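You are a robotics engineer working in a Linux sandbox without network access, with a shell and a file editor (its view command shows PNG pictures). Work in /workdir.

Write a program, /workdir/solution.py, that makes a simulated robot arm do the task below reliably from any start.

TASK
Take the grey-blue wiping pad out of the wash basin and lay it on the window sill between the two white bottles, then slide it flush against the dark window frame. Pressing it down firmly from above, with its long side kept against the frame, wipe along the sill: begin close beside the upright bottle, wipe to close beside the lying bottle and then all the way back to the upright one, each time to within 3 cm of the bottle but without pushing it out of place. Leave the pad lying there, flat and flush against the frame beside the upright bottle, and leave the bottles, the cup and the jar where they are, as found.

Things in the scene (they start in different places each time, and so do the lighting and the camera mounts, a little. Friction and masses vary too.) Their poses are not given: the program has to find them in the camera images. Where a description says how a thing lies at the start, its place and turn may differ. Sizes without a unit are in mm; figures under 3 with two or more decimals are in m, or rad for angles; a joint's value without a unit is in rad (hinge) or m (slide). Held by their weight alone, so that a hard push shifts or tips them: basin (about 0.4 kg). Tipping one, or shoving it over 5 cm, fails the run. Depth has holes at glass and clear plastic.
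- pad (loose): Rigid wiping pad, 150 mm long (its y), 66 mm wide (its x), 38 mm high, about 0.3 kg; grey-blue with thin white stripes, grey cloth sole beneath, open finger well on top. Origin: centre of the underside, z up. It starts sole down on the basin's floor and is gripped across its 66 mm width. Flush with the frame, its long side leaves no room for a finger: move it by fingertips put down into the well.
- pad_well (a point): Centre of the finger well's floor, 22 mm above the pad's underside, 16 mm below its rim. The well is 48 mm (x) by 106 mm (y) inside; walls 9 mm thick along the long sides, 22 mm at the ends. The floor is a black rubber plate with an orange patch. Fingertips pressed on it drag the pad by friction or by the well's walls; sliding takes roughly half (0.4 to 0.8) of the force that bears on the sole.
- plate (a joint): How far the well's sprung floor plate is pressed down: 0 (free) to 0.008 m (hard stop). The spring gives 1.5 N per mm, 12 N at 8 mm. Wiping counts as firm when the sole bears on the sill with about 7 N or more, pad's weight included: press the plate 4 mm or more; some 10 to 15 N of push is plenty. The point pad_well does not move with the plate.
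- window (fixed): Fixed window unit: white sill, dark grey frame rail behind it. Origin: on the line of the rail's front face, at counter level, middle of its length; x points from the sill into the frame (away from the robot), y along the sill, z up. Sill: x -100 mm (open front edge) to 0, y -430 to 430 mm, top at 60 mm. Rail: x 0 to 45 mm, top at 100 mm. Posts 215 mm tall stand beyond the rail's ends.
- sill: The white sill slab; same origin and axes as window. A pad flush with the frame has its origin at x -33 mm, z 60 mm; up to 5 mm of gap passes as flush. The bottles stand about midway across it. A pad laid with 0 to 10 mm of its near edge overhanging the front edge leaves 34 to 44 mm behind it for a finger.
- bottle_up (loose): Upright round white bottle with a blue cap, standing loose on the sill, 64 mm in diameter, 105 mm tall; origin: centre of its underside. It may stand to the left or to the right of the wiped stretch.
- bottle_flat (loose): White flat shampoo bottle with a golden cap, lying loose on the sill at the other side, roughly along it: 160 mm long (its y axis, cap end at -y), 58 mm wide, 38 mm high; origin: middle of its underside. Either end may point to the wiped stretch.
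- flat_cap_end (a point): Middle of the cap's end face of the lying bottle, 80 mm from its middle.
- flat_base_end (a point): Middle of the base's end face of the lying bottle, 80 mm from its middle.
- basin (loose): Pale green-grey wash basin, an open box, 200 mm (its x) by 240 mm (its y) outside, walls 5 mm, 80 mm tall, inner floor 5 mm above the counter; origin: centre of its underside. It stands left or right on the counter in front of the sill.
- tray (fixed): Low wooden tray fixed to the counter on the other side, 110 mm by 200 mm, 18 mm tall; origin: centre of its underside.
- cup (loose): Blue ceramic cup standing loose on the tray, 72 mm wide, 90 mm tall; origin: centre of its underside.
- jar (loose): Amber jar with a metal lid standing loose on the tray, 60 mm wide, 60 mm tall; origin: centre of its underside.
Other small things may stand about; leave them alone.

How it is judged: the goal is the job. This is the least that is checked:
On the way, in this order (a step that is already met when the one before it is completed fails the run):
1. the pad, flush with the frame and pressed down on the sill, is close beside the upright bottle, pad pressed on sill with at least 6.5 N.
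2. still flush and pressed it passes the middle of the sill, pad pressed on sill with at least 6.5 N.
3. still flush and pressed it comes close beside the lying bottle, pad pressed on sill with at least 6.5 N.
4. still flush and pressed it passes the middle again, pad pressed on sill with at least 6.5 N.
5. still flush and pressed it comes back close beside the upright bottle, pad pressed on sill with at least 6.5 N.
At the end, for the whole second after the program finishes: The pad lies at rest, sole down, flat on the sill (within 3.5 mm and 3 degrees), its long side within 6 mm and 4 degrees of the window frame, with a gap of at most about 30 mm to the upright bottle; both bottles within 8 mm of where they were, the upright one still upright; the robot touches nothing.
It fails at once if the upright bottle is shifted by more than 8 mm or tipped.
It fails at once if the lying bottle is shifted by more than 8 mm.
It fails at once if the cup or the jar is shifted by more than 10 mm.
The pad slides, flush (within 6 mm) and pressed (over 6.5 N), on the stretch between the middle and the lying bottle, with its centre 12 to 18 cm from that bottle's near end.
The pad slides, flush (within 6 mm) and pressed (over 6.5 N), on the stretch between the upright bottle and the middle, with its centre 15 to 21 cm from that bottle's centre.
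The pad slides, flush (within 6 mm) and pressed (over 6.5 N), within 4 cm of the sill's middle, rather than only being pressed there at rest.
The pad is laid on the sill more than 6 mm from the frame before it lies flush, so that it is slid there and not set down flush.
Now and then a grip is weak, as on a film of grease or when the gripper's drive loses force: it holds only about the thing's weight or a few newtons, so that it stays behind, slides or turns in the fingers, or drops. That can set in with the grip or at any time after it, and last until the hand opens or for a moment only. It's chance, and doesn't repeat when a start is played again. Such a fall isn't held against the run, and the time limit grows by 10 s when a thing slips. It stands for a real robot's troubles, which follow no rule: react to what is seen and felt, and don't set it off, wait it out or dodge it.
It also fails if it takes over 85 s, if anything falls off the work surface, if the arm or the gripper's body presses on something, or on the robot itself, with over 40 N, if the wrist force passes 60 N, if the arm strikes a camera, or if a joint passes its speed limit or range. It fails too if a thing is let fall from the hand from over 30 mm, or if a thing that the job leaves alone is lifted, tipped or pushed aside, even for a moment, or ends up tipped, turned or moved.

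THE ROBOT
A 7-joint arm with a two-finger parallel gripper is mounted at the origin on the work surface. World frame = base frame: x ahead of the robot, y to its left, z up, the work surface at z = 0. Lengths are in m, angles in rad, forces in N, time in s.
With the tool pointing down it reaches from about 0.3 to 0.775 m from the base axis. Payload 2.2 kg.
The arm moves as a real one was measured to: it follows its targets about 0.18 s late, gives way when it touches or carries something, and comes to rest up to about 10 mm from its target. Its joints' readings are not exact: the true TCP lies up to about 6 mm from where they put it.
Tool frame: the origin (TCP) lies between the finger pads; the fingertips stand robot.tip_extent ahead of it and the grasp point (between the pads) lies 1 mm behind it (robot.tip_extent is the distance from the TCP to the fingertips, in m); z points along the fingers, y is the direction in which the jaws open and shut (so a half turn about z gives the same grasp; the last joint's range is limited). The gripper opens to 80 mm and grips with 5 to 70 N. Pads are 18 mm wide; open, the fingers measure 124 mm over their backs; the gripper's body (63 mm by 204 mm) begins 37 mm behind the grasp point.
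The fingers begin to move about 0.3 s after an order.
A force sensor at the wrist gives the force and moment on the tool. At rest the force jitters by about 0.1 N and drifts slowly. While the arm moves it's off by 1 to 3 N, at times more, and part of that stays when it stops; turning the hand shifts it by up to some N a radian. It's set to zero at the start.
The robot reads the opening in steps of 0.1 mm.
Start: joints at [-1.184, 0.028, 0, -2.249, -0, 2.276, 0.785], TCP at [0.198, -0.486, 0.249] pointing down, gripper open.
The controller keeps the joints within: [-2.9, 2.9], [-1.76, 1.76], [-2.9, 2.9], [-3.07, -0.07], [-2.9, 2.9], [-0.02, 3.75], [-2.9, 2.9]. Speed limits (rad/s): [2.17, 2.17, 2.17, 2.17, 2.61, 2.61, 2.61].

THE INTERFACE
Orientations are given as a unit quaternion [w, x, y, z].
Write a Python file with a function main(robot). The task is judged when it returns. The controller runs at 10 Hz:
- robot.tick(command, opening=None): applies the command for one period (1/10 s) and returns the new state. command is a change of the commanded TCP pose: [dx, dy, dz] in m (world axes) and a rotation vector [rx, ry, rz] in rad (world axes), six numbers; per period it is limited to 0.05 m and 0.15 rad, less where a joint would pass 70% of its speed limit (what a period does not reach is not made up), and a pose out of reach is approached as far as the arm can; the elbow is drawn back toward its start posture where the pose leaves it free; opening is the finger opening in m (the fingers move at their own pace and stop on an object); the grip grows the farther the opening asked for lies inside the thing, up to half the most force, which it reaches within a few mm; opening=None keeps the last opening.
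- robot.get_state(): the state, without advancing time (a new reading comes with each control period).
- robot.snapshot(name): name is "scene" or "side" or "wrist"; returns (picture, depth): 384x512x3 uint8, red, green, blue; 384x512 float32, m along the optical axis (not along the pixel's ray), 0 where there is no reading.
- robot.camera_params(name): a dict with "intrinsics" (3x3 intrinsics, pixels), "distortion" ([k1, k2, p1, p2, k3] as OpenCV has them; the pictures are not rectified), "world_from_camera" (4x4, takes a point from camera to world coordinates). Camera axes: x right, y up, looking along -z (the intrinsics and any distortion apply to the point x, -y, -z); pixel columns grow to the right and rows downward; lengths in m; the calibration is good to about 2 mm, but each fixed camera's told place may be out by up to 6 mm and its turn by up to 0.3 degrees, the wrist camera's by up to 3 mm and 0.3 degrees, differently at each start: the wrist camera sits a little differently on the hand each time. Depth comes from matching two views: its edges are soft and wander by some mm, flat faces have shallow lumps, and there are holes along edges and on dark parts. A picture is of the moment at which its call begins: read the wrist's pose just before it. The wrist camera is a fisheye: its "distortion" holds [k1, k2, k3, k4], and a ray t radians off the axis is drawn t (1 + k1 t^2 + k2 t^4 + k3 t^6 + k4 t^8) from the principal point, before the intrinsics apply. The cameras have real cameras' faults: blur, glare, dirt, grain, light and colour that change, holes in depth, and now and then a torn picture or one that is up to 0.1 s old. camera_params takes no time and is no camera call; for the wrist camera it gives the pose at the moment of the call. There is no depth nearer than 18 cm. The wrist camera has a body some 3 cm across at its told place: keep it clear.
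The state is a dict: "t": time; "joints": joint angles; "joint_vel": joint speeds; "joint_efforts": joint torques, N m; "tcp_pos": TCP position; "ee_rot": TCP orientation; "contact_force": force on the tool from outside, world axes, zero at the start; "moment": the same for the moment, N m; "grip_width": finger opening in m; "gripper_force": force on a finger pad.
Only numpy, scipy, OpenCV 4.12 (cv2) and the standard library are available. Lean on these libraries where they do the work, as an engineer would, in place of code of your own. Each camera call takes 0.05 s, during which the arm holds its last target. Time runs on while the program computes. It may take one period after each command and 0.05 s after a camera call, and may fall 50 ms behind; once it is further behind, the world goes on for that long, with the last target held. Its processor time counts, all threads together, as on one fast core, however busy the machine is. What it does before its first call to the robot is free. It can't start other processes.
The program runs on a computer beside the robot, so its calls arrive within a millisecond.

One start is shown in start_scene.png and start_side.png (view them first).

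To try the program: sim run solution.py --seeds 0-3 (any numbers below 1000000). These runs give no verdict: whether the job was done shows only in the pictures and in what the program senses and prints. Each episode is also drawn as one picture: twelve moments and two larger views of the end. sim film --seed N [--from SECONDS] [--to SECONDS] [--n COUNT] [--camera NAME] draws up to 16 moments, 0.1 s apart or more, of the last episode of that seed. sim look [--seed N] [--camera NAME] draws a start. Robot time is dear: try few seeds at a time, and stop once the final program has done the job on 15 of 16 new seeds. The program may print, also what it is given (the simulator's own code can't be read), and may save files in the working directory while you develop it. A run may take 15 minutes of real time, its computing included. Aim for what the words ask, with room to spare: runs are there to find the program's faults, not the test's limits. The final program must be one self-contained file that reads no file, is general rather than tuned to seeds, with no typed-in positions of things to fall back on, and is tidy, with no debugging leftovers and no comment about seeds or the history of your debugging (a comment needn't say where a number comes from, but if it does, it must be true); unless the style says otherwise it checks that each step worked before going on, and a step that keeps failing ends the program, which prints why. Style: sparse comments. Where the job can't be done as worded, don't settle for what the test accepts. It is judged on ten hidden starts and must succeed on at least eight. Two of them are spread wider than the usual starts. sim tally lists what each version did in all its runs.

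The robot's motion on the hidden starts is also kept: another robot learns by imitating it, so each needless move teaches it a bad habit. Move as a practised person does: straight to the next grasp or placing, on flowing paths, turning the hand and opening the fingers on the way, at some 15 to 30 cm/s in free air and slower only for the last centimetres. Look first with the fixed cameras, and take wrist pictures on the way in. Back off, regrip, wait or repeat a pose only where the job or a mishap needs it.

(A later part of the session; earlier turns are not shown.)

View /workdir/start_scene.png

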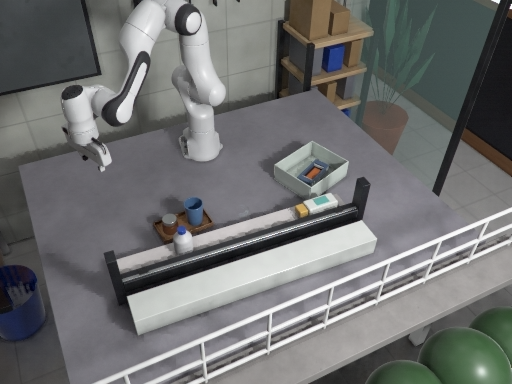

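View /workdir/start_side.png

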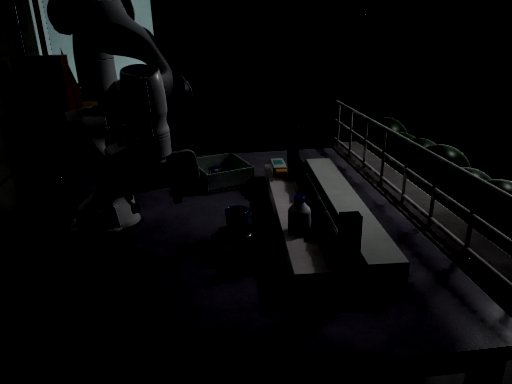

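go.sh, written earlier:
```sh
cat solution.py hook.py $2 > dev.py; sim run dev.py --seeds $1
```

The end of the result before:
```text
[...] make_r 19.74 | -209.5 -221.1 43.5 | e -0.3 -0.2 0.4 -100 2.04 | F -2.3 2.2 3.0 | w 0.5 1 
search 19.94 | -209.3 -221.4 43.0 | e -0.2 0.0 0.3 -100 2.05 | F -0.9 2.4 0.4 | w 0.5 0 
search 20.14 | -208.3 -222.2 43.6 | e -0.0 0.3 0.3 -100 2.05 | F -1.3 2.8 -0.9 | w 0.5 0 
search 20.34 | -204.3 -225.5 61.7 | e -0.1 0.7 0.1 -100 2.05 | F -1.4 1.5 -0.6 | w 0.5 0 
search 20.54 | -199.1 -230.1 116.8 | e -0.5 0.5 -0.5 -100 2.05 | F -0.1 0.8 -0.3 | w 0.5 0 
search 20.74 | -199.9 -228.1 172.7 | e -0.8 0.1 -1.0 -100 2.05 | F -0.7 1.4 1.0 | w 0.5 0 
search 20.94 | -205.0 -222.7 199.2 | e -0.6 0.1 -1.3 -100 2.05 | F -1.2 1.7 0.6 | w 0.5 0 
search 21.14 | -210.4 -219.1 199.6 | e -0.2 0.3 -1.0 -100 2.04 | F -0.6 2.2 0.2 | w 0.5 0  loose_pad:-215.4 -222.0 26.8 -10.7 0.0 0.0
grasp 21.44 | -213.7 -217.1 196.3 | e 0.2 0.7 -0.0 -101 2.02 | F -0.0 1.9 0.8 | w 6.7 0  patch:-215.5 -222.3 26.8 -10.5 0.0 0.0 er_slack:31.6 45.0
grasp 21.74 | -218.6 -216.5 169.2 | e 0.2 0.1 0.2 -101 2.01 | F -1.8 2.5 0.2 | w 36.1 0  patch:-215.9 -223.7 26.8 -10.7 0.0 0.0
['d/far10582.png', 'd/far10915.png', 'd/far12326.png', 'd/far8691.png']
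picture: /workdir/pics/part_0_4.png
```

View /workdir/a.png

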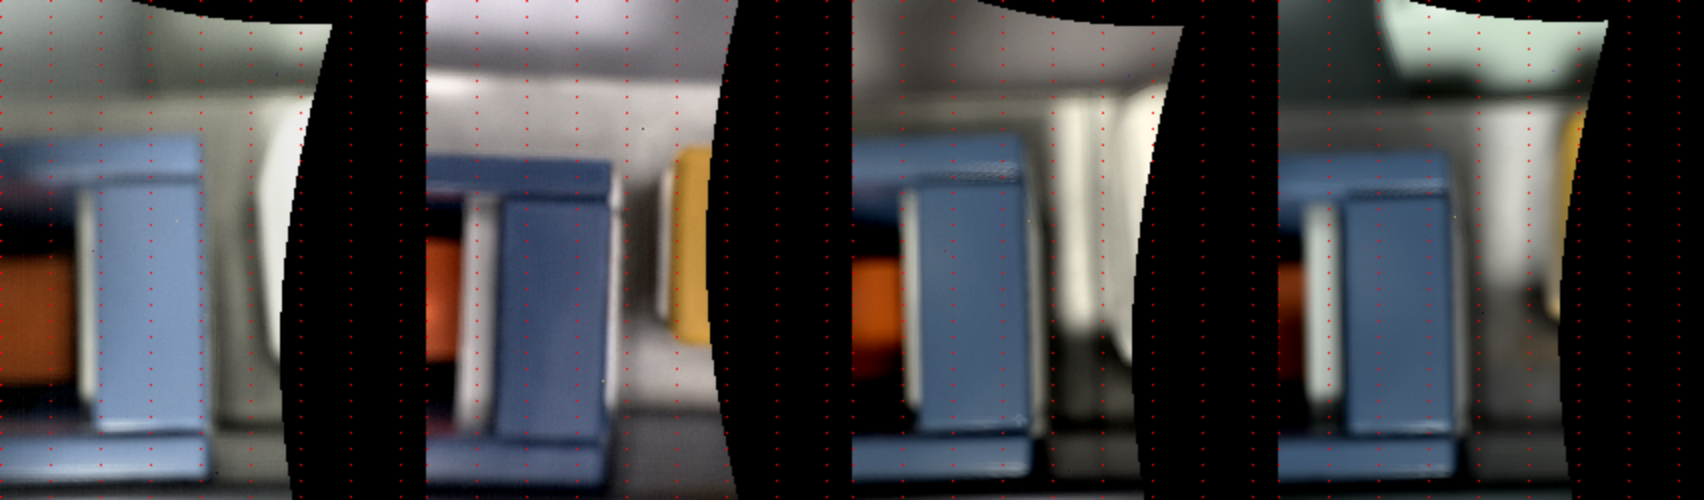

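```bash
cd /workdir && cat -n solution.py | sed -n 1,400p
```

```bash
cd /workdir && cat -n solution.py | sed -n '400,$p'; cat go.sh ed.py after.py summ.py hook.py drop.py
```

```text
     1	"""Take the wiping pad out of the basin, slide it against the window frame and wipe the sill."""
     2	from collections import namedtuple
     3	
     4	import cv2
     5	import numpy as np
     6	from scipy import ndimage
     7	from scipy.optimize import least_squares
     8	from scipy.spatial.transform import Rotation
     9	
    10	cv2.setNumThreads(1)
    11	
    12	SILL_Z, SILL_DEPTH, RAIL_Z, POST_SPAN = 0.060, 0.100, 0.100, 0.885
    13	BASIN_HALF, BASIN_Z, BASIN_FLOOR = np.array([0.100, 0.120]), 0.080, 0.005
    14	PAD_HALF, PAD_Z = np.array([0.033, 0.075]), 0.038
    15	WELL_HALF, WELL_Z = 0.053, 0.022
    16	PATCH = np.array([0.033, 0.084])
    17	BOTTLE_R, BLUE_CAP_Z = 0.032, 0.158
    18	FLAT_HALF, GOLD_CAP_Y, GOLD_CAP_Z, LABEL_Y, LABEL_Z = 0.080, -0.062, 0.079, 0.021, 0.098
    19	
    20	LAGS = np.array([0.09, 0.13, 0.17, 0.22, 0.29])  # the arm is about at the mean of its targets this long ago
    21	OPEN, FINGER = 0.080, 0.022
    22	BITE = 0.012  # how far the fingertips reach below the pad's top, unless the basin's rim stops the hand
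    23	LAY_X, LAY_GAP, WIPE_GAP = -0.070, 0.028, 0.016
    24	CARRY_Z, WIPE_SPEED = 0.115, 0.15
    25	PRESS, LEAN = (12.5, 17.0), (5.5, 11.0)  # bands of force down on the plate and toward the frame
    26	LAST_JOINT = 2.8
    27	UP = np.array([0.0, 0.0, 1.0])
    28	
    29	# Centre of the well's floor, yaw, and the rotation vector that tips the pad out of level.
    30	Pad = namedtuple("Pad", "well yaw tilt")
    31	
    32	
    33	class Failure(Exception):
    34	    pass
    35	
    36	
    37	def rot2(angle):
    38	    return np.array([[np.cos(angle), -np.sin(angle)], [np.sin(angle), np.cos(angle)]])
    39	
    40	
    41	def wrap(angle, period=2 * np.pi):
    42	    return (angle + period / 2) % period - period / 2
    43	
    44	
    45	def limited(vector, most):
    46	    return vector * min(1.0, most / max(np.linalg.norm(vector), 1e-9))
    47	
    48	
    49	def excess(value, band):
    50	    return value - np.clip(value, *band)
    51	
    52	
    53	def box_distance(points, half):
    54	    q = np.abs(points) - half
    55	    return np.linalg.norm(np.maximum(q, 0), axis=-1) + np.minimum(q.max(-1), 0)
    56	
    57	
    58	class Frame:
    59	    """A level frame; heights pass through unchanged."""
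    60	
    61	    def __init__(self, xy, yaw):
    62	        self.xy, self.yaw = np.array(xy[:2], float), float(yaw)
    63	
    64	    def local(self, points):
    65	        p = np.array(points, float)
    66	        p[..., :2] = (p[..., :2] - self.xy) @ rot2(self.yaw)
    67	        return p
    68	
    69	    def world(self, points):
    70	        p = np.array(points, float)
    71	        p[..., :2] = p[..., :2] @ rot2(self.yaw).T + self.xy
    72	        return p
    73	
    74	    def turned(self, vector):
    75	        return Frame([0, 0], self.yaw).world(vector)
    76	
    77	    def grid(self, xs, ys, z):
    78	        x, y = np.meshgrid(xs, ys, indexing="ij")
    79	        return self.world(np.stack([x, y, np.full_like(x, z)], -1))
    80	
    81	
    82	class View:
    83	    """A picture with the pose and lens of its camera."""
    84	
    85	    def __init__(self, params, rgb, depth, fisheye=False):
    86	        self.K, self.D = np.array(params["intrinsics"], float), np.array(params["distortion"], float)
    87	        pose = np.array(params["world_from_camera"], float)
    88	        self.R, self.eye = pose[:3, :3] * [1, -1, -1], pose[:3, 3]
    89	        self.rgb, self.depth = rgb.astype(np.float32), depth
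    90	        self.lens = cv2.fisheye if fisheye else cv2
    91	
    92	    def rays(self, uv):
    93	        xy = self.lens.undistortPoints(np.array(uv, float).reshape(-1, 1, 2), self.K, self.D)[:, 0]
    94	        return np.c_[xy, np.ones(len(xy))] @ self.R.T
    95	
    96	    def on_plane(self, uv, height, normal=UP):
    97	        rays = self.rays(uv)
    98	        return self.eye + rays * ((height - self.eye @ normal) / (rays @ normal))[:, None]
    99	
   100	    def points(self, uv):
   101	        depth = self.depth[uv[..., 1], uv[..., 0]].reshape(-1, 1)
   102	        return (self.eye + self.rays(uv) * np.where(depth > 0, depth, np.nan)).reshape(*uv.shape[:-1], 3)
   103	
   104	    def cloud(self, step=1):
   105	        v, u = np.mgrid[:self.depth.shape[0]:step, :self.depth.shape[1]:step]
   106	        return self.points(np.stack([u, v], -1))
   107	
   108	    def sample(self, grid):
   109	        p = (grid.reshape(-1, 1, 3) - self.eye) @ self.R
   110	        uv = self.lens.projectPoints(p, np.zeros(3), np.zeros(3), self.K, self.D)[0]
   111	        uv = uv.reshape(*grid.shape[:2], 2).astype(np.float32)
   112	        return cv2.remap(self.rgb, uv, None, cv2.INTER_LINEAR, borderValue=(np.nan,) * 3)
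   113	
   114	    def level(self):
   115	        """Correct tilt and depth scale so that the counter lies at z = 0."""
   116	        for _ in range(2):
   117	            p = self.cloud(4).reshape(-1, 3)
   118	            p = p[(np.abs(p[:, 2]) < 0.03) & (np.abs(p[:, 0] - 0.5) < 0.35) & (np.abs(p[:, 1]) < 0.6)]
   119	            A, keep = np.c_[p[:, :2], np.ones(len(p))], np.ones(len(p), bool)
   120	            for _ in range(4):
   121	                plane = np.linalg.lstsq(A[keep], p[keep, 2], rcond=None)[0]
   122	                error = p[:, 2] - A @ plane
   123	                keep = np.abs(error) < 2.5 * error[keep].std()
   124	            self.R = Rotation.from_rotvec([-plane[1], plane[0], 0]).as_matrix() @ self.R
   125	            self.depth = self.depth * (self.eye[2] / (self.eye[2] - plane @ [*self.eye[:2], 1]))
   126	
   127	
   128	def blob(score, where, floor, least):
   129	    """Pixels of the strongest patch of a colour score, or None."""
   130	    score = np.where(where, cv2.GaussianBlur(score.astype(np.float32), (0, 0), 0.7), 0)
   131	    labels, n = ndimage.label(score > floor)
   132	    if n == 0:
   133	        return None
   134	    part = labels == 1 + np.argmax(np.bincount(labels.ravel(), score.ravel())[1:])
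   135	    part = ndimage.binary_dilation(part, iterations=2) & (score > 0.5 * np.percentile(score[part], 85))
   136	    return np.argwhere(part)[:, ::-1] if part.sum() >= least else None
   137	
   138	
   139	def rectangle(points):
   140	    """Frame (y along the long side) and size of the least rectangle around the points."""
   141	    centre, size, angle = cv2.minAreaRect((1000 * points[:, :2]).astype(np.float32))
   142	    yaw = np.radians(angle + (90 if size[0] > size[1] else 0))
   143	    return Frame(np.array(centre) / 1000, wrap(yaw, np.pi)), np.sort(size) / 1000
   144	
   145	
   146	def find_window(view, cloud):
   147	    x, y, z = np.moveaxis(cloud, -1, 0)
   148	    labels, _ = ndimage.label((z > 0.175) & (z < 0.25) & (x > 0.3) & (x < 1.0) & (np.abs(y) < 0.8))
   149	    tops = [np.median(cloud[labels == i], 0)[:2] for i, n in enumerate(np.bincount(labels.ravel())) if 25 < n < 900]
   150	    slab = cloud[(z > 0.045) & (z < 0.115)][::3]
   151	
   152	    def between(a, b):
   153	        frame = Frame((a + b) / 2, np.arctan2(*(b - a)[::-1]) - np.pi / 2)
   154	        return Frame(frame.world([-0.028, 0]), frame.yaw)
   155	
   156	    def support(frame):
   157	        x, y, z = frame.local(slab).T
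   158	        fits = np.abs(z - np.where(x < 0, SILL_Z, RAIL_Z)) < 0.01
   159	        return np.sum(fits & (np.abs(y) < 0.43) & (x > -SILL_DEPTH) & (x < 0.045))
   160	
   161	    frames = [between(a, b) for a in tops for b in tops
   162	              if b[1] > a[1] and abs(np.linalg.norm(b - a) - POST_SPAN) < 0.04]
   163	    if not frames:
   164	        raise Failure("the window's posts are not seen")
   165	    window = max(frames, key=support)
   166	
   167	    # The rail's top edge: where the picture first turns from the white sill to dark.
   168	    xs, ys = np.arange(-0.03, 0.02, 0.001), np.arange(-0.38, 0.38, 0.004)
   169	    grey = view.sample(window.grid(xs, ys, RAIL_Z)).mean(-1)
   170	    dark = np.median(grey, 1).min()
   171	    edge = xs[np.argmax(grey < dark + 0.3 * (np.median(grey[:10]) - dark), 0)]
   172	    offset, slope = least_squares(lambda c: c[0] + c[1] * ys - edge, [np.median(edge), 0],
   173	                                  loss="cauchy", f_scale=0.0015).x
   174	    return Frame(window.world([offset - 0.001, 0]), window.yaw - slope)
   175	
   176	
   177	def find_bottles(view, cloud, window):
   178	    """Centre of the upright bottle and near end of the lying one, in the window's frame."""
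   179	    x, y, z = np.moveaxis(window.local(cloud), -1, 0)
   180	    over = (x > -0.11) & (x < 0.01) & (np.abs(y) < 0.46) & (z > 0.045)
   181	    r, g, b = np.moveaxis(view.rgb / np.median(view.rgb[over & (z < 0.075)], 0), -1, 0)
   182	
   183	    def spot(name, score, where, height):
   184	        uv = blob(score, ndimage.binary_closing(where, iterations=2), 0.12, 12)
   185	        if uv is None:
   186	            raise Failure(f"the {name} is not seen")
   187	        return window.local(view.on_plane(uv, height).mean(0))[:2]
   188	
   189	    upright = spot("blue cap", b - (r + g) / 2, ndimage.binary_dilation(over & (z > 0.125), iterations=3), BLUE_CAP_Z)
   190	    far = over & (np.abs(y - upright[1]) > 0.25)
   191	    cap = spot("golden cap", (r + g) / 2 - b, far, GOLD_CAP_Z)
   192	    label = spot("lying bottle's label", (g + b) / 2 - r, far, LABEL_Z)
   193	    if abs(np.linalg.norm(label - cap) - (LABEL_Y - GOLD_CAP_Y)) > 0.012:
   194	        raise Failure("the lying bottle is not seen clearly")
   195	    axis = (label - cap) / np.linalg.norm(label - cap)
   196	    middle = (cap + label - (GOLD_CAP_Y + LABEL_Y) * axis) / 2
   197	    return upright, middle + FLAT_HALF * axis * np.sign(axis @ (upright - middle))
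   198	
   199	
   200	def find_basin(cloud, window):
   201	    x, y, z = np.moveaxis(cloud, -1, 0)
   202	    front = window.local(cloud)[..., 0] < -SILL_DEPTH - 0.008
   203	    p = cloud[front & (z > 0.045) & (z < 0.095) & (np.hypot(x, y) > 0.2) & (x > 0.1) & (np.abs(y) < 0.7)][:, :2]
   204	    cells = tuple(((p - p.min(0)) / 0.008).astype(int).T)
   205	    occupied = np.zeros(np.max(cells, 1) + 1, bool)
   206	    occupied[cells] = True
   207	    labels = ndimage.label(ndimage.binary_dilation(occupied))[0][cells]
   208	    p = p[labels == np.bincount(labels).argmax()][::2]
   209	    fit = min((least_squares(lambda c: box_distance(Frame(c, c[2]).local(p), BASIN_HALF - 0.0025),
   210	                             [*rectangle(p)[0].xy, yaw], loss="cauchy", f_scale=0.005, x_scale=[1, 1, 10])
   211	               for yaw in (-1.0, 0.0, 1.0)), key=lambda f: f.cost)
   212	    if np.median(np.abs(fit.fun)) > 0.008:
   213	        raise Failure("the basin is not seen")
   214	    return Frame(fit.x, wrap(fit.x[2], np.pi))
   215	
   216	
   217	def find_pad_in_basin(view, cloud, basin):
   218	    """A first guess, for the wrist camera to improve."""
   219	    inside = box_distance(basin.local(cloud)[..., :2], BASIN_HALF) < 0
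   220	    r, g, b = np.moveaxis(view.rgb / np.median(view.rgb[inside], 0), -1, 0)
   221	    uv = blob((r - b) / (r + b + 0.2), inside, 0.2, 30)
   222	    frame = basin if uv is None else rectangle(view.on_plane(uv, BASIN_FLOOR + WELL_Z))[0]
   223	    return Pad(np.r_[frame.xy, BASIN_FLOOR + WELL_Z], frame.yaw, np.zeros(3))
   224	
   225	
   226	def orange_outlines(view):
   227	    r, g, b = np.moveaxis(cv2.blur(view.rgb, (3, 3)), -1, 0)
   228	    orange = (r - b > 0.2 * (r + b + 30)) & (r > 0.9 * g)
   229	    _, labels, stats, _ = cv2.connectedComponentsWithStats(orange.astype(np.uint8))
   230	    for i in 1 + np.flatnonzero(stats[1:, cv2.CC_STAT_AREA] > 300):
   231	        part = labels == i
   232	        part &= r - b > 0.35 * np.percentile((r - b)[part], 75)  # leaves out the glare around it
   233	        outlines = cv2.findContours(part.astype(np.uint8), cv2.RETR_EXTERNAL, cv2.CHAIN_APPROX_NONE)[0]
   234	        outline = max(outlines, key=cv2.contourArea)[:, 0]
   235	        if outline.min() > 1 and np.all(outline.max(0) < np.array(part.shape[::-1]) - 2):
   236	            yield outline
   237	
   238	
   239	def patch_on_plane(view, outline, point, tilt):
   240	    tip = Rotation.from_rotvec(tilt)
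   241	    normal = tip.apply(UP)
   242	    frame, size = rectangle(tip.inv().apply(view.on_plane(outline, point @ normal, normal)))
   243	    if -0.012 < size[0] - PATCH[0] < 0.008 and abs(size[1] - PATCH[1]) < 0.012:
   244	        return Pad(tip.apply(np.r_[frame.xy, point @ normal]), frame.yaw, tilt)
   245	    return None
   246	
   247	
   248	def see_patch(view, guess):
   249	    """The pad from the orange patch in a wrist picture, taking height and tilt from the guess."""
   250	    pads = (patch_on_plane(view, outline, guess.well, guess.tilt) for outline in orange_outlines(view))
   251	    return next((pad for pad in pads if pad and np.linalg.norm(pad.well - guess.well) < 0.07), None)
   252	
   253	
   254	def see_loose_pad(view):
   255	    """The pad from a wrist picture, with height and tilt from depth."""
   256	    for outline in orange_outlines(view):
   257	        mask = cv2.fillPoly(np.zeros(view.depth.shape, np.uint8), [outline], 1)
   258	        uv = np.argwhere((cv2.erode(mask, np.ones((5, 5))) > 0) & (view.depth > 0))[:, ::-1]
   259	        if len(uv) < 100:
   260	            continue
   261	        points = view.points(uv)
   262	        centre = points.mean(0)
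   263	        normal = np.linalg.svd(points - centre, full_matrices=False)[2][2]
   264	        axis = np.cross(UP, normal * np.sign(normal[2]))
   265	        sine = np.linalg.norm(axis)
   266	        pad = patch_on_plane(view, outline, centre, axis / sine * np.arcsin(sine) if sine > 0.14 else np.zeros(3))
   267	        if pad:
   268	            return pad
   269	    return None
   270	
   271	
   272	def finger_slack(view, pad):
   273	    """Spare width for a finger between the pad and whatever stands on its -x and its +x side."""
   274	    x, y, z = Frame(pad.well, pad.yaw).local(view.cloud(2).reshape(-1, 3)).T
   275	    tall = (np.abs(y) < 0.012) & (z > pad.well[2] + 0.031) & (z < pad.well[2] + 0.1)
   276	    sides = [reach[tall & (reach > PAD_HALF[0] - 0.005) & (reach < 0.1)] for reach in (-x, x)]
   277	    return np.array([np.percentile(side, 10) if len(side) > 15 else 0.1 for side in sides]) - PAD_HALF[0] - FINGER
   278	
   279	
   280	def see_pad_on_sill(view, window, x, hand_y):
   281	    """The pad's place along the sill, from the inner edge of the end wall nearest the scene camera."""
   282	    side = np.sign(window.local(view.eye)[1])
   283	    ys = hand_y + side * np.arange(0.135, -0.015, -0.001)
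   284	    strip = view.sample(window.grid(x + np.arange(-0.012, 0.022, 0.003), ys, SILL_Z + PAD_Z))
   285	    sill = view.sample(window.grid([-0.07, -0.06], np.arange(-0.4, 0.4, 0.01), SILL_Z))
   286	    r, g, b = np.moveaxis(strip / np.median(sill, (0, 1)), -1, 0)
   287	    blue = ndimage.gaussian_filter1d(np.percentile((b - np.maximum(r, g)) / (b + g + 0.2), 30, 0), 1.5)
   288	    peak = np.argmax(blue)
   289	    if not blue[peak] > 0.025:
   290	        return None
   291	    runs, _ = ndimage.label(blue > 0.5 * blue[peak])
   292	    wall = ys[runs == runs[peak]]
   293	    return wall[-1] - side * WELL_HALF if np.ptp(wall) > 0.008 and abs(wall[-1] - ys[peak]) < 0.03 else None
   294	
   295	
   296	def rounded_path(corners, radii):
   297	    """Closely spaced points along a polyline with rounded corners."""
   298	    corners = np.array(corners, float)
   299	    u = np.linspace(0, 1, 20)[:, None]
   300	    points = [corners[:1]]
   301	    for a, b, c, radius in zip(corners, corners[1:], corners[2:], radii):
   302	        enter, leave = b + limited(points[-1][-1] - b, radius), b + limited(0.6 * (c - b), radius)
   303	        points.append((1 - u) ** 2 * enter + 2 * u * (1 - u) * b + u ** 2 * leave)
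   304	    points = np.vstack(points + [corners[-1:]])
   305	    length = np.r_[0, np.cumsum(np.linalg.norm(np.diff(points, axis=0), axis=1))]
   306	    along = np.linspace(0, length[-1], max(int(length[-1] / 0.002), 8))
   307	    return np.stack([np.interp(along, length, column) for column in points.T], 1), along
   308	
   309	
   310	def timing(points, along, top, last, accel=0.65):
   311	    """Time of arrival at each point under limits on speed and acceleration."""
   312	    ds = max(along[1], 1e-6)
   313	    bend = np.linalg.norm(np.gradient(np.gradient(points, ds, axis=0), ds, axis=0), axis=1)
   314	    squared = np.minimum(top ** 2, accel / (bend + 1e-6))
   315	    squared[0], squared[-1] = 0, last ** 2
   316	    ramp = 2 * accel * along
   317	    squared = np.minimum(np.minimum.accumulate(squared - ramp) + ramp,
   318	                         np.minimum.accumulate((squared + 0.6 * ramp)[::-1])[::-1] - 0.6 * ramp)
   319	    speed = np.sqrt(np.maximum(squared, 1e-8))
   320	    return np.r_[0, np.cumsum(2 * ds / (speed[1:] + speed[:-1]))]
   321	
   322	
   323	def hand_rotation(turn):
   324	    """Tipped by turn[:2] from straight down, with the wrist camera's side facing the direction turn[2]."""
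   325	    return Rotation.from_rotvec([*turn[:2], 0]) * Rotation.from_euler("xz", [np.pi, turn[2]])
   326	
   327	
   328	class Arm:
   329	    """Follows a reference pose and trims out the arm's standing error."""
   330	
   331	    def __init__(self, robot):
   332	        self.robot, self.state = robot, robot.get_state()
   333	        side = self.rot.apply([1, 0, 0])
   334	        self.ref, self.turn = self.pos, np.array([0, 0, np.arctan2(side[1], side[0])])
   335	        self.sent_pos, self.sent_rot = self.pos, self.rot
   336	        self.joint_offset = self.state["joints"][6] + self.turn[2] - np.arctan2(self.pos[1], self.pos[0])
   337	        self.trim, self.velocity, self.history = np.zeros(6), np.zeros(3), []
   338	
   339	    @property
   340	    def now(self):
   341	        return self.robot.get_state()["t"]
   342	
   343	    @property
   344	    def pos(self):
   345	        return np.array(self.state["tcp_pos"])
   346	
   347	    @property
   348	    def rot(self):
   349	        return Rotation.from_quat(self.state["ee_rot"], scalar_first=True)
   350	
   351	    @property
   352	    def force(self):
   353	        return np.array(self.state["contact_force"])
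   354	
   355	    @property
   356	    def width(self):
   357	        return self.state["grip_width"]
   358	
   359	    def reachable_yaw(self, yaw, at):
   360	        middle = self.joint_offset + np.arctan2(at[1], at[0])
   361	        return np.clip(yaw, middle - LAST_JOINT, middle + LAST_JOINT)
   362	
   363	    def step(self, ref=None, turn=None, opening=None, free=(1, 1, 1)):
   364	        """One period. No error is trimmed along a world axis that is not `free`."""
   365	        self.history = self.history[-10:] or [np.r_[self.now, self.ref, self.turn, self.trim]]
   366	        self.history.append(np.r_[self.now + 1e-4, self.history[-1][1:]])
   367	        self.ref = self.ref if ref is None else np.array(ref, float)
   368	        self.turn = self.turn if turn is None else np.array(turn, float)
   369	        move = limited(self.ref + self.trim[:3] - self.sent_pos, 0.049)
   370	        rot = Rotation.from_rotvec(self.trim[3:]) * hand_rotation(self.turn)
   371	        swing = limited((rot * self.sent_rot.inv()).as_rotvec(), 0.149)
   372	        before, then = self.pos, self.state["t"]
   373	        self.state = self.robot.tick(np.r_[move, swing], opening)
   374	        self.sent_pos, self.sent_rot = self.sent_pos + move, Rotation.from_rotvec(swing) * self.sent_rot
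   375	        self.velocity = (self.pos - before) / max(self.state["t"] - then, 0.1)
   376	        if np.linalg.norm(self.force) > 42:
   377	            raise Failure("the hand has run into something")
   378	
   379	        self.history.append(np.r_[self.state["t"], self.ref, self.turn, self.trim])
   380	        times, *columns = np.transpose(self.history)
   381	        due = np.array([np.interp(self.state["t"] - LAGS, times, column).mean() for column in columns])
   382	        error = np.r_[limited(due[:3] - self.pos, 0.015), (hand_rotation(due[3:6]) * self.rot.inv()).as_rotvec()]
   383	        self.trim += 0.5 * (due[6:] + error - self.trim) * np.r_[free, 0.7, 0.7, 0.7]
   384	
   385	    def relax(self):
   386	        """Stop pushing: take the present place as the reference."""
   387	        self.ref, self.history = self.pos + 0.1 * self.velocity, []
   388	
   389	    def travel(self, corners, radii=(), turn=None, last=0.0, span=(0.0, 0.85), shift=None, opening=None):
   390	        """Run along a rounded path, yielding after each period.
   391	
   392	        The hand turns over the share `span` of the way. `shift` (x, y, z, yaw) may be changed
   393	        meanwhile; the path is eased over by that much.
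   394	        """
   395	        points, along = rounded_path([self.ref, *corners], radii)
   396	        start = self.turn
   397	        swing = np.zeros(3) if turn is None else turn - start
   398	        begin, end = np.array(span) * along[-1]
   399	        top = np.where((along >= begin) & (along <= end), (end - begin) / max(abs(swing[2]), 1e-6), np.inf)
   400	        times = timing(points, along, np.minimum(1.1 * top, 0.28), last)
```

```text
   400	        times = timing(points, along, np.minimum(1.1 * top, 0.28), last)
   401	        eased, t, clock = np.zeros(4), 0.0, self.now - 0.1
   402	        while t < times[-1]:
   403	            t, clock = t + min(self.now - clock, 0.16), self.now
   404	            if shift is not None:
   405	                lack = 0.7 * (shift - eased)
   406	                eased += np.r_[limited(lack[:3], 0.015), np.clip(lack[3], -0.12, 0.12)]
   407	            u = np.clip((np.interp(t, times, along) - begin) / (end - begin), 0, 1)
   408	            ref = np.array([np.interp(t, times, column) for column in points.T])
   409	            self.step(ref + eased[:3], start + swing * (u + u * u * (3 - 2 * u)) / 2 + eased[3] * UP, opening)
   410	            yield
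   411	
   412	    def go(self, *args, **kwargs):
   413	        for _ in self.travel(*args, **kwargs):
   414	            pass
   415	
   416	    def feel_down(self, goal, touch, normal=UP, gate=None):
   417	        """Creep down to `goal`, or until something pushes back with `touch` newtons.
   418	
   419	        With a `gate`, the hand lines up before it passes that height above the goal, and it bears
   420	        a finger's brushing past something on the way.
   421	        """
   422	        unloaded = []
   423	        for i in range(50):
   424	            if len(unloaded) < 4:
   425	                unloaded.append(self.force)
   426	            ahead = self.pos + 0.1 * self.velocity - goal
   427	            aside = np.abs(self.rot.inv().apply(ahead)[:2])
   428	            height, lowest = (self.ref - goal) @ normal, -0.015
   429	            if gate and ahead @ normal > gate - 0.006 and np.any(aside > [0.010, 0.0025 + 0.0002 * i]):
   430	                lowest = min(gate, height)
   431	            self.step(goal + max(height - 0.003, lowest) * normal, free=(1, 1, ahead @ normal > 0.012))
   432	            left = (self.pos - goal) @ normal
   433	            if np.linalg.norm(self.force - np.median(unloaded, 0)) > (9.0 if gate and left > 0.008 else touch):
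   434	                self.ref = self.ref + 0.002 * normal
   435	                return
   436	            if left < 0.002:
   437	                self.ref = goal
   438	                return
   439	
   440	    def wrist(self):
   441	        return View(self.robot.camera_params("wrist"), *self.robot.snapshot("wrist"), fisheye=True)
   442	
   443	
   444	class Job:
   445	    def __init__(self, robot):
   446	        self.robot, self.arm, self.tip = robot, Arm(robot), robot.tip_extent
   447	
   448	    def survey(self):
   449	        """Find the window, the bottles and the pad with the scene camera."""
   450	        for _ in range(3):
   451	            shots = [self.robot.snapshot("scene") for _ in range(3)]
   452	            self.scene = View(self.robot.camera_params("scene"), *(np.median(stack, 0) for stack in zip(*shots)))
   453	            self.scene.level()
   454	            cloud = self.scene.cloud()
   455	            try:
   456	                self.window = find_window(self.scene, cloud)
   457	                upright, flat_end = find_bottles(self.scene, cloud, self.window)
   458	                pad = find_pad_in_basin(self.scene, cloud, find_basin(cloud, self.window))
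   459	                break
   460	            except Failure as failure:
   461	                reason = failure
   462	        else:
   463	            raise reason
   464	        self.side = np.sign(upright[1] - flat_end[1])
   465	        self.home_y = upright[1] - self.side * (BOTTLE_R + PAD_HALF[1] + WIPE_GAP)
   466	        self.far_y = flat_end[1] + self.side * (PAD_HALF[1] + WIPE_GAP)
   467	        # On the sill the wrist camera must face away from the upright bottle, or it could strike the cap.
   468	        self.sill_yaw = self.window.yaw - self.side * np.pi / 2
   469	        return pad
   470	
   471	    def grasp(self, pad):
   472	        arm, normal = self.arm, Rotation.from_rotvec(pad.tilt).apply(UP)
   473	        yaw = min((pad.yaw + (k + 0.5) * np.pi for k in range(-2, 2)),
   474	                  key=lambda a: abs(a - arm.turn[2]) + 1.5 * abs(a - self.sill_yaw)
   475	                  + 100 * abs(a - arm.reachable_yaw(a, pad.well)))
   476	        turn = np.r_[pad.tilt[:2], yaw]
   477	        goal = pad.well + (PAD_Z - WELL_Z - BITE + self.tip) * normal
   478	        over = goal + (min(arm.ref[2], 0.22) - goal[2]) / normal[2] * normal
   479	        corners, radii = [over, goal + 0.026 * normal], [0.11]
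   480	        middle = (arm.ref + over) / 2
   481	        if np.linalg.norm(over - arm.ref) > 0.4 and np.hypot(*middle[:2]) < 0.36:
   482	            corners.insert(0, np.r_[middle[:2] * 0.38 / np.hypot(*middle[:2]), middle[2]])
   483	            radii.insert(0, 0.3)
   484	        span = (0, np.clip(1 - 0.1 / (np.linalg.norm(over - arm.ref) + over[2] - goal[2]), 0.5, 0.9))
   485	
   486	        shift, seen, slacks = np.zeros(4), [], []
   487	        for _ in arm.travel(corners, radii, turn, last=0.04, span=span, shift=shift, opening=OPEN):
   488	            if np.linalg.norm(np.cross(arm.pos - goal, normal)) > 0.1:
   489	                continue
   490	            view = arm.wrist()
   491	            found = see_patch(view, pad)
   492	            if not found:
   493	                continue
   494	            if arm.pos[2] > 0.17 and not pad.tilt.any():
   495	                slacks.append(finger_slack(view, found))
   496	            slack = np.median(slacks, 0) if slacks else np.ones(2)
   497	            across = np.r_[np.cos(found.yaw), np.sin(found.yaw), 0]
   498	            if slack.min() < 0.003 and len(slacks) > 1:
   499	                self.make_room(found, turn, across * np.sign(slack[1] - slack[0]) * (0.02 - slack.min()))
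   500	                return False
   501	            if abs(arm.turn[2] - yaw - shift[3]) < 0.15:
   502	                # Next to a wall, that finger goes down the middle of its gap.
   503	                dodge = np.clip((OPEN - 2 * PAD_HALF[0] - slack) / 2, 0, 0.004)
   504	                seen.append([*(found.well - pad.well + across * (dodge[0] - dodge[1])), wrap(found.yaw - pad.yaw, np.pi)])
   505	                shift[:] = np.median(seen[-3:], 0)
   506	        if not seen:
   507	            return False
   508	        arm.turn = turn + shift[3] * UP
   509	        arm.feel_down(goal + shift[:3], 2.7, normal, gate=BITE + 0.004)
   510	        self.hang = (arm.pos - pad.well) @ normal + WELL_Z
   511	        if self.hang > PAD_Z + self.tip + 0.002:
   512	            return False
   513	        for _ in range(10):
   514	            arm.step(opening=0.05, free=(0, 0, 0))
   515	            if arm.state["gripper_force"] > 15:
   516	                break
   517	        return self.holding()
   518	
   519	    def make_room(self, pad, turn, pull):
   520	        """Draw the pad away from a wall by its well."""
   521	        arm = self.arm
   522	        goal = pad.well + (PAD_Z - WELL_Z - 0.007 + self.tip) * UP
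   523	        arm.go([goal + 0.11 * UP, goal + 0.018 * UP], [0.05], turn, last=0.03, span=(0, 0.6), opening=0.0)
   524	        arm.feel_down(goal, 2.7)
   525	        arm.relax()
   526	        arm.go([arm.ref + pull + limited(pull, 0.015) + 0.003 * UP])
   527	        for _ in range(3):
   528	            arm.step()
   529	
   530	    def holding(self):
   531	        return abs(self.arm.width - 2 * PAD_HALF[0]) < 0.006
   532	
   533	    def carry(self):
   534	        """Lay the held pad on the sill, clear of the frame; False if it is lost on the way."""
   535	        arm, window = self.arm, self.window
   536	        arm.relax()
   537	        start, height = window.local(arm.pos), CARRY_Z + self.hang
   538	        y = self.home_y - self.side * (LAY_GAP - WIPE_GAP)
   539	        goal = window.world([LAY_X, y, SILL_Z + self.hang])
   540	        # Round the bottles, and get over the sill early, where a dropped pad lands flat.
   541	        if self.side * (y - start[1]) < 0.1:
   542	            via = [start[0], y]
   543	        else:
   544	            via = [LAY_X, self.side * max(self.side * start[1] + 0.08, self.side * self.far_y + 0.03)]
   545	        corners = [np.r_[arm.pos[:2], height], window.world([*via, height]), goal + 0.04 * UP, goal + 0.012 * UP]
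   546	        length = np.linalg.norm(np.diff([arm.pos, *corners], axis=0), axis=1).sum()
   547	        span = ((height - start[2] - 0.03) / length, 1 - 0.03 / length)
   548	        turn = arm.reachable_yaw(self.sill_yaw, goal) * UP
   549	        for _ in arm.travel(corners, [0.04, 0.08, 0.03], turn, last=0.03, span=span):
   550	            if not self.holding():
   551	                return False
   552	        arm.feel_down(goal - 0.012 * UP, 4.0)
   553	        return True
   554	
   555	    def release(self):
   556	        """Let go and rise until the fingers can close above the pad; the pad as then seen, or None."""
   557	        arm = self.arm
   558	        guess = Pad(np.r_[arm.pos[:2], SILL_Z + WELL_Z], arm.turn[2] + np.pi / 2, np.zeros(3))
   559	        for _ in range(8):
   560	            arm.step(opening=OPEN, free=(0, 0, 0))
   561	            if arm.width > 2 * PAD_HALF[0] + 0.003:
   562	                break
   563	        arm.relax()
   564	        start = arm.pos
   565	        arm.go([start + (BITE + 0.010) * UP])
   566	        for _ in range(4):
   567	            arm.step(opening=0.0 if arm.pos[2] > start[2] + 0.008 else None)
   568	            pad = see_patch(arm.wrist(), guess)
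   569	            if pad:
   570	                return pad
   571	        return None
   572	
   573	    def search(self):
   574	        """Open the hand and look for the pad from above."""
   575	        arm = self.arm
   576	        spot = arm.pos - 0.25 * arm.velocity
   577	        arm.relax()
   578	        for offset in ([0, 0, 0.2], [-0.08, 0, 0.3], [0, 0.12, 0.3], [0, -0.12, 0.3]):
   579	            goal = self.window.turned(offset) + spot * [1, 1, 0]
   580	            corners = [np.r_[arm.ref[:2], max(arm.ref[2], 0.18)], goal]
   581	            arm.go(corners, [0.04], turn=arm.turn * UP, opening=OPEN if arm.width > 0.04 else None)
   582	            for _ in range(4):
   583	                arm.step(opening=OPEN)
   584	                pad = see_loose_pad(arm.wrist()) if np.linalg.norm(arm.velocity) < 0.05 else None
   585	                if pad:
   586	                    if np.linalg.norm(pad.tilt) > 0.75:
   587	                        raise Failure("the pad has come to rest too steeply to be gripped")
   588	                    return pad
   589	        raise Failure("the pad is not seen lying sole down")
   590	
   591	    def lies_ready(self, pad):
   592	        x, y, z = self.window.local(pad.well)
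   593	        return (not pad.tilt.any() and abs(z - SILL_Z - WELL_Z) < 0.012 and -0.092 < x < -0.03
   594	                and abs(wrap(pad.yaw - self.window.yaw, np.pi)) < 0.3
   595	                and self.side * (y - self.home_y) < WIPE_GAP and self.side * (y - self.far_y) > -WIPE_GAP)
   596	
   597	    def fetch(self, pad):
   598	        for _ in range(5):
   599	            laid = self.release() if self.grasp(pad) and self.carry() else None
   600	            pad = laid if laid and self.lies_ready(laid) else self.search()
   601	            if self.lies_ready(pad):
   602	                return pad
   603	            print("The pad is not on the sill yet; reaching for it again.")
   604	        raise Failure("the pad could not be brought to the sill")
   605	
   606	    def enter_well(self, pad):
   607	        """Close the fingers, put them down into the well and press."""
   608	        arm = self.arm
   609	        yaw = self.sill_yaw + wrap(pad.yaw - self.window.yaw, np.pi)
   610	        turn = arm.reachable_yaw(yaw, pad.well) * UP
   611	        above = np.r_[pad.well[:2], min(arm.ref[2], SILL_Z + PAD_Z + self.tip + 0.014)]
   612	        if np.linalg.norm(above - arm.ref) > 0.02:
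   613	            arm.go([np.r_[above[:2], arm.ref[2]], above], [0.03], turn, span=(0, 0.5), opening=0.0)
   614	        self.offsets, forces = [], []
   615	        for _ in range(12):
   616	            arm.step(above, turn, opening=0.0)
   617	            forces.append(arm.force)
   618	            self.watch_pad(self.window.local(pad.well)[0])
   619	            if arm.width < 0.035:
   620	                break
   621	        if not self.offsets:
   622	            raise Failure("the scene camera does not see the pad on the sill")
   623	        self.unloaded = np.median(forces[-3:], 0)
   624	        arm.go([np.r_[above[:2], SILL_Z + WELL_Z + self.tip]], last=0.06)
   625	        for _ in range(25):
   626	            self.push(gain=0.0005)
   627	            if self.load[2] > PRESS[0] - 3.5:
   628	                break
   629	        if self.load[2] < PRESS[0] - 3.5 or arm.pos[2] - self.tip > SILL_Z + WELL_Z + 0.006:
   630	            raise Failure("the fingertips did not come down on the well's floor")
   631	
   632	    @property
   633	    def load(self):
   634	        """The hand's push toward the frame, along the sill and downward."""
   635	        return Frame([0, 0], self.window.yaw).local(self.arm.force - self.unloaded) * [-1, -1, 1]
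   636	
   637	    @property
   638	    def hand(self):
   639	        return self.window.local(self.arm.pos)
   640	
   641	    @property
   642	    def pad_y(self):
   643	        return self.hand[1] + np.median(self.offsets[-5:])
   644	
   645	    def watch_pad(self, x):
   646	        """Note how far the pad is from the hand, since the fingertips may slide in the well."""
   647	        self.scene.rgb = self.robot.snapshot("scene")[0].astype(np.float32)
   648	        y = see_pad_on_sill(self.scene, self.window, x, self.hand[1])
   649	        if y is not None:
   650	            self.offsets.append(y - self.hand[1])
   651	        return y is not None
   652	
   653	    def push(self, dx=0.0, dy=0.0, gain=0.0003):
   654	        arm = self.arm
   655	        dz = np.clip(gain * excess(self.load[2], PRESS), -0.005, 0.002)
   656	        turn = np.r_[0, 0, arm.reachable_yaw(arm.turn[2] + np.clip(self.sill_yaw - arm.turn[2], -0.04, 0.04), arm.ref)]
   657	        arm.step(arm.ref + self.window.turned([dx, dy, dz]), turn, free=(0, 0, 0))
   658	
   659	    def make_flush(self):
   660	        """Slide the pad until the frame stops it, closing in on the upright bottle on the way."""
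   661	        arm, drag, stalled = self.arm, [], 0
   662	        aim = self.hand[1] + np.clip(self.home_y - self.pad_y, -0.03, 0.03)
   663	        for _ in range(45):
   664	            lack = aim - self.window.local(arm.ref)[1]
   665	            self.push(0.005 if stalled == 0 else 0.003, np.clip(lack, -0.003, 0.003))
   666	            speed = arm.velocity @ self.window.turned([1, 0, 0])
   667	            if speed > 0.02:
   668	                drag.append(self.load[0])
   669	            blocked = speed < 0.01 and self.load[0] > (min(np.median(drag) + 3, 18) if drag else 18)
   670	            stalled = stalled + 1 if blocked else 0
   671	            if stalled == 2:
   672	                if abs(self.hand[0] + PAD_HALF[0]) > 0.025:
   673	                    raise Failure("the pad is stopped, but not by the frame")
   674	                arm.ref = arm.ref - self.window.turned([0.0014 * max(self.load[0] - LEAN[0], 0), 0, 0])
   675	                return
   676	        raise Failure("the pad does not reach the frame")
   677	
   678	    def stroke(self, goal):
   679	        """Wipe along the frame until the pad's centre is at `goal`."""
   680	        arm, way = self.arm, np.sign(goal - self.pad_y)
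   681	        along = self.window.turned([0, way, 0])
   682	        arm.ref = arm.ref + along * (along @ (arm.pos - arm.ref) + 0.004)
   683	        speed, unseen, light = 0.0, 0, 0
   684	        for _ in range(80):
   685	            short, moving = way * (goal - self.pad_y), along @ arm.velocity
   686	            if short < 0.003 + 0.1 * moving:
   687	                return
   688	            # Slower than this floor, the pad would stick and jump.
   689	            speed = min(speed + 0.06, WIPE_SPEED, max(2.1 * (short - 0.022), 0.035))
   690	            self.push(np.clip(-0.0004 * excess(self.load[0], LEAN), -0.002, 0.003), way * speed * 0.15)
   691	            unseen = 0 if self.watch_pad(-PAD_HALF[0]) else unseen + 1
   692	            if unseen > 12:
   693	                raise Failure("the scene camera has lost sight of the pad")
   694	            light = light + 1 if self.load[2] < 5 else 0
   695	            if light > 6:
   696	                raise Failure("the pad is no longer pressed down")
   697	            if abs(self.load[1]) > 28:
   698	                raise Failure("the pad is stuck")
   699	        raise Failure("the pad does not reach the end of the stroke")
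   700	
   701	    def leave(self):
   702	        self.arm.relax()
   703	        self.arm.go([self.arm.ref + self.window.turned([-0.008, 0, 0.08])])
   704	
   705	    def run(self):
   706	        self.enter_well(self.fetch(self.survey()))
   707	        self.make_flush()
   708	        if self.side * (self.home_y - self.pad_y) > 0.006:
   709	            self.stroke(self.home_y)
   710	        self.stroke(self.far_y)
   711	        self.stroke(self.home_y)
   712	        self.leave()
   713	
   714	
   715	def main(robot):
   716	    try:
   717	        Job(robot).run()
   718	    except Failure as failure:
   719	        print("Stopped:", failure)
cat solution.py hook.py $2 > dev.py; sim run dev.py --seeds $1
def edit(pairs,f='solution.py'):
    s=open(f).read()
    for p in pairs:
        if len(p)==2:
            assert s.count(p[0])==1,(s.count(p[0]),p[0]); s=s.replace(*p)
        else:
            a=s.index(p[0]); b=s.index(p[1],a); s=s[:a]+p[2]+s[b:]
    open(f,'w').write(s)

_S=[]
_sk=Job.stroke
def _stroke(j,g):
    w=np.sign(g-j.pad_y); _sk(j,g); _S.append((w,g,j.pad_y,j.pad_y-j.hand[1]))
Job.stroke=_stroke
def _after(j):
    a=j.arm; print('REST',np.round([(w,np.sign(w)*(g-y)*1e3,o*1e3) for w,g,y,o in _S],1).tolist()); W=j.window; done=a.now
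    a.go([np.r_[a.ref[:2],.27],W.world([-.05,j.home_y+j.side*.075,.27])],[.03])
    for _ in range(5): a.step()
    V=a.wrist(); p=see_patch(V,Pad(W.world([-.033,j.home_y,.082]),0,np.zeros(3)))
    r,g,b=np.moveaxis(V.rgb,-1,0); Q=W.local(V.cloud())
    uv=blob((b-np.maximum(r,g))/(b+g+30),ndimage.binary_fill_holes(ndimage.binary_dilation((Q[...,2]>.15)&(abs(Q[...,0]+.05)<.04)&(abs(Q[...,1]-j.home_y-j.side*.121)<.04),iterations=2)),.08,50)
    c=W.local(V.on_plane(uv,.159).mean(0)); pl=W.local(p.well)
    g=np.nanmean(V.sample(W.grid(np.arange(-.125,-.075,.0005),pl[1]+np.arange(-.06,.06,.002),.06)),(1,2)); edge=-.125+.0005*np.argmax(ndimage.gaussian_filter1d(g,2,order=1))
    print('CHECK t=%.1f gap %.1f  to frame %.1f  yaw %.1f  cap-scene dy %.1f edge dx %.1f'%(done,(abs(c[1]-pl[1])-.107)*1e3,(edge+.1-pl[0]-.033)*1e3,np.degrees(wrap(p.yaw-W.yaw,np.pi)),(c[1]-j.home_y-j.side*.121)*1e3,(edge+.1)*1e3))

def _summ():
    j=_J[0]; W=j.window; S=[l for l in _L if l['tag']=='stroke']
    if S:
        F=np.array([Frame([0,0],W.yaw).local(l['contact_force']-j.unloaded) for l in S]); P=W.local([l['tcp_pos'] for l in S])
        c=np.polyfit(P[:,1],P[:,0],1); e=P[:,0]-np.polyval(c,P[:,1])
        print('STROKE z %.1f..%.1f lean %.1f..%.1f drag %.1f xback %.1f zrange %.1f miss %d/%d q7 %.2f'%(F[:,2].min(),F[:,2].max(),-F[:,0].max(),-F[:,0].min(),np.median(abs(F[:,1])),(np.median(e)-e.min())*1e3,np.ptp(P[:,2])*1e3,sum(n[1] is None for l in S for n in l['notes']),len(S),max(l['joints'][6] for l in _L)))
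    C=[l for l in _L if l['tag']=='carry']; T={}
    for a,b in zip(_L,_L[1:]): T[b['tag'][:5]]=round(T.get(b['tag'][:5],0)+b['t']-a['t'],1)
    print('  grip min %.0f hang %.1f'%(min(l['gripper_force'] for l in C),j.hang*1e3),T)
_a0=_after
def _after(j):
    _summ(); _a0(j)

import pickle as _pk, sys as _sys, os as _os
_L=[]; _P=[]; _J=[]; _N=[]
def _tag():
    f=_sys._getframe(2)
    while f and not (isinstance(f.f_locals.get('self'),Job) and f.f_code.co_name not in('_dstep','push','load','watch_pad')): f=f.f_back
    return f.f_code.co_name if f else ''
_st=Arm.step
def _step(s,*a,**k):
    _st(s,*a,**k); _L.append(dict(s.state,tag=_tag(),ref=s.ref.copy(),sent=s.sent_pos.copy(),turn=s.turn.copy(),notes=list(_N))); _N.clear()
Arm.step=_step
def _wrapf(n):
    f=globals()[n]
    def g(*a,**k):
        r=f(*a,**k); (_L[-1]['notes'] if _L else _N).append((n,tuple(r) if isinstance(r,Pad) else r)); return r
    globals()[n]=g
for _n in [n for n in globals() if n.startswith(('see_','finger_'))]: _wrapf(_n)
class _R:
    def __init__(s,r): s.r=r
    def __getattr__(s,n): return getattr(s.r,n)
    def snapshot(s,n):
        p=s.r.camera_params(n); st=s.r.get_state(); o=s.r.snapshot(n); _P.append((n,st,p,cv2.imencode('.jpg',o[0],[1,88])[1],o[1].astype(np.float16) if len(_P)<4 else None)); return o
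_ji=Job.__init__
def _init(s,*a): _ji(s,*a); _J.append(s)
Job.__init__=_init
_main=main
def main(robot):
    r=_R(robot)
    try:
        _main(r)
        if '_after' in globals(): _after(_J[0])
    finally:
        j=_J[0]; name='d/r%d.pkl'%abs(int(_P[0][2]['world_from_camera'][0,3]*1e6)%10000)
        info={k:((v.xy,v.yaw) if isinstance(v,Frame) else v) for k,v in vars(j).items() if isinstance(v,(Frame,float,np.ndarray,np.floating))}
        _pk.dump(dict(L=_L,P=_P,info=info),open(name,'wb')); print(name)

_n=[0]
_tick=Arm.step
def _dstep(s,ref=None,turn=None,opening=None,free=(1,1,1)):
    if _n[0] or s.state['gripper_force']>20: _n[0]+=1
    if _n[0]==_K: opening=0.069; print('DROP order at',s.now)
    if _n[0]==_K+1 and opening is None: opening=0.05
    _tick(s,ref,turn,opening,free)
Arm.step=_dstep
```

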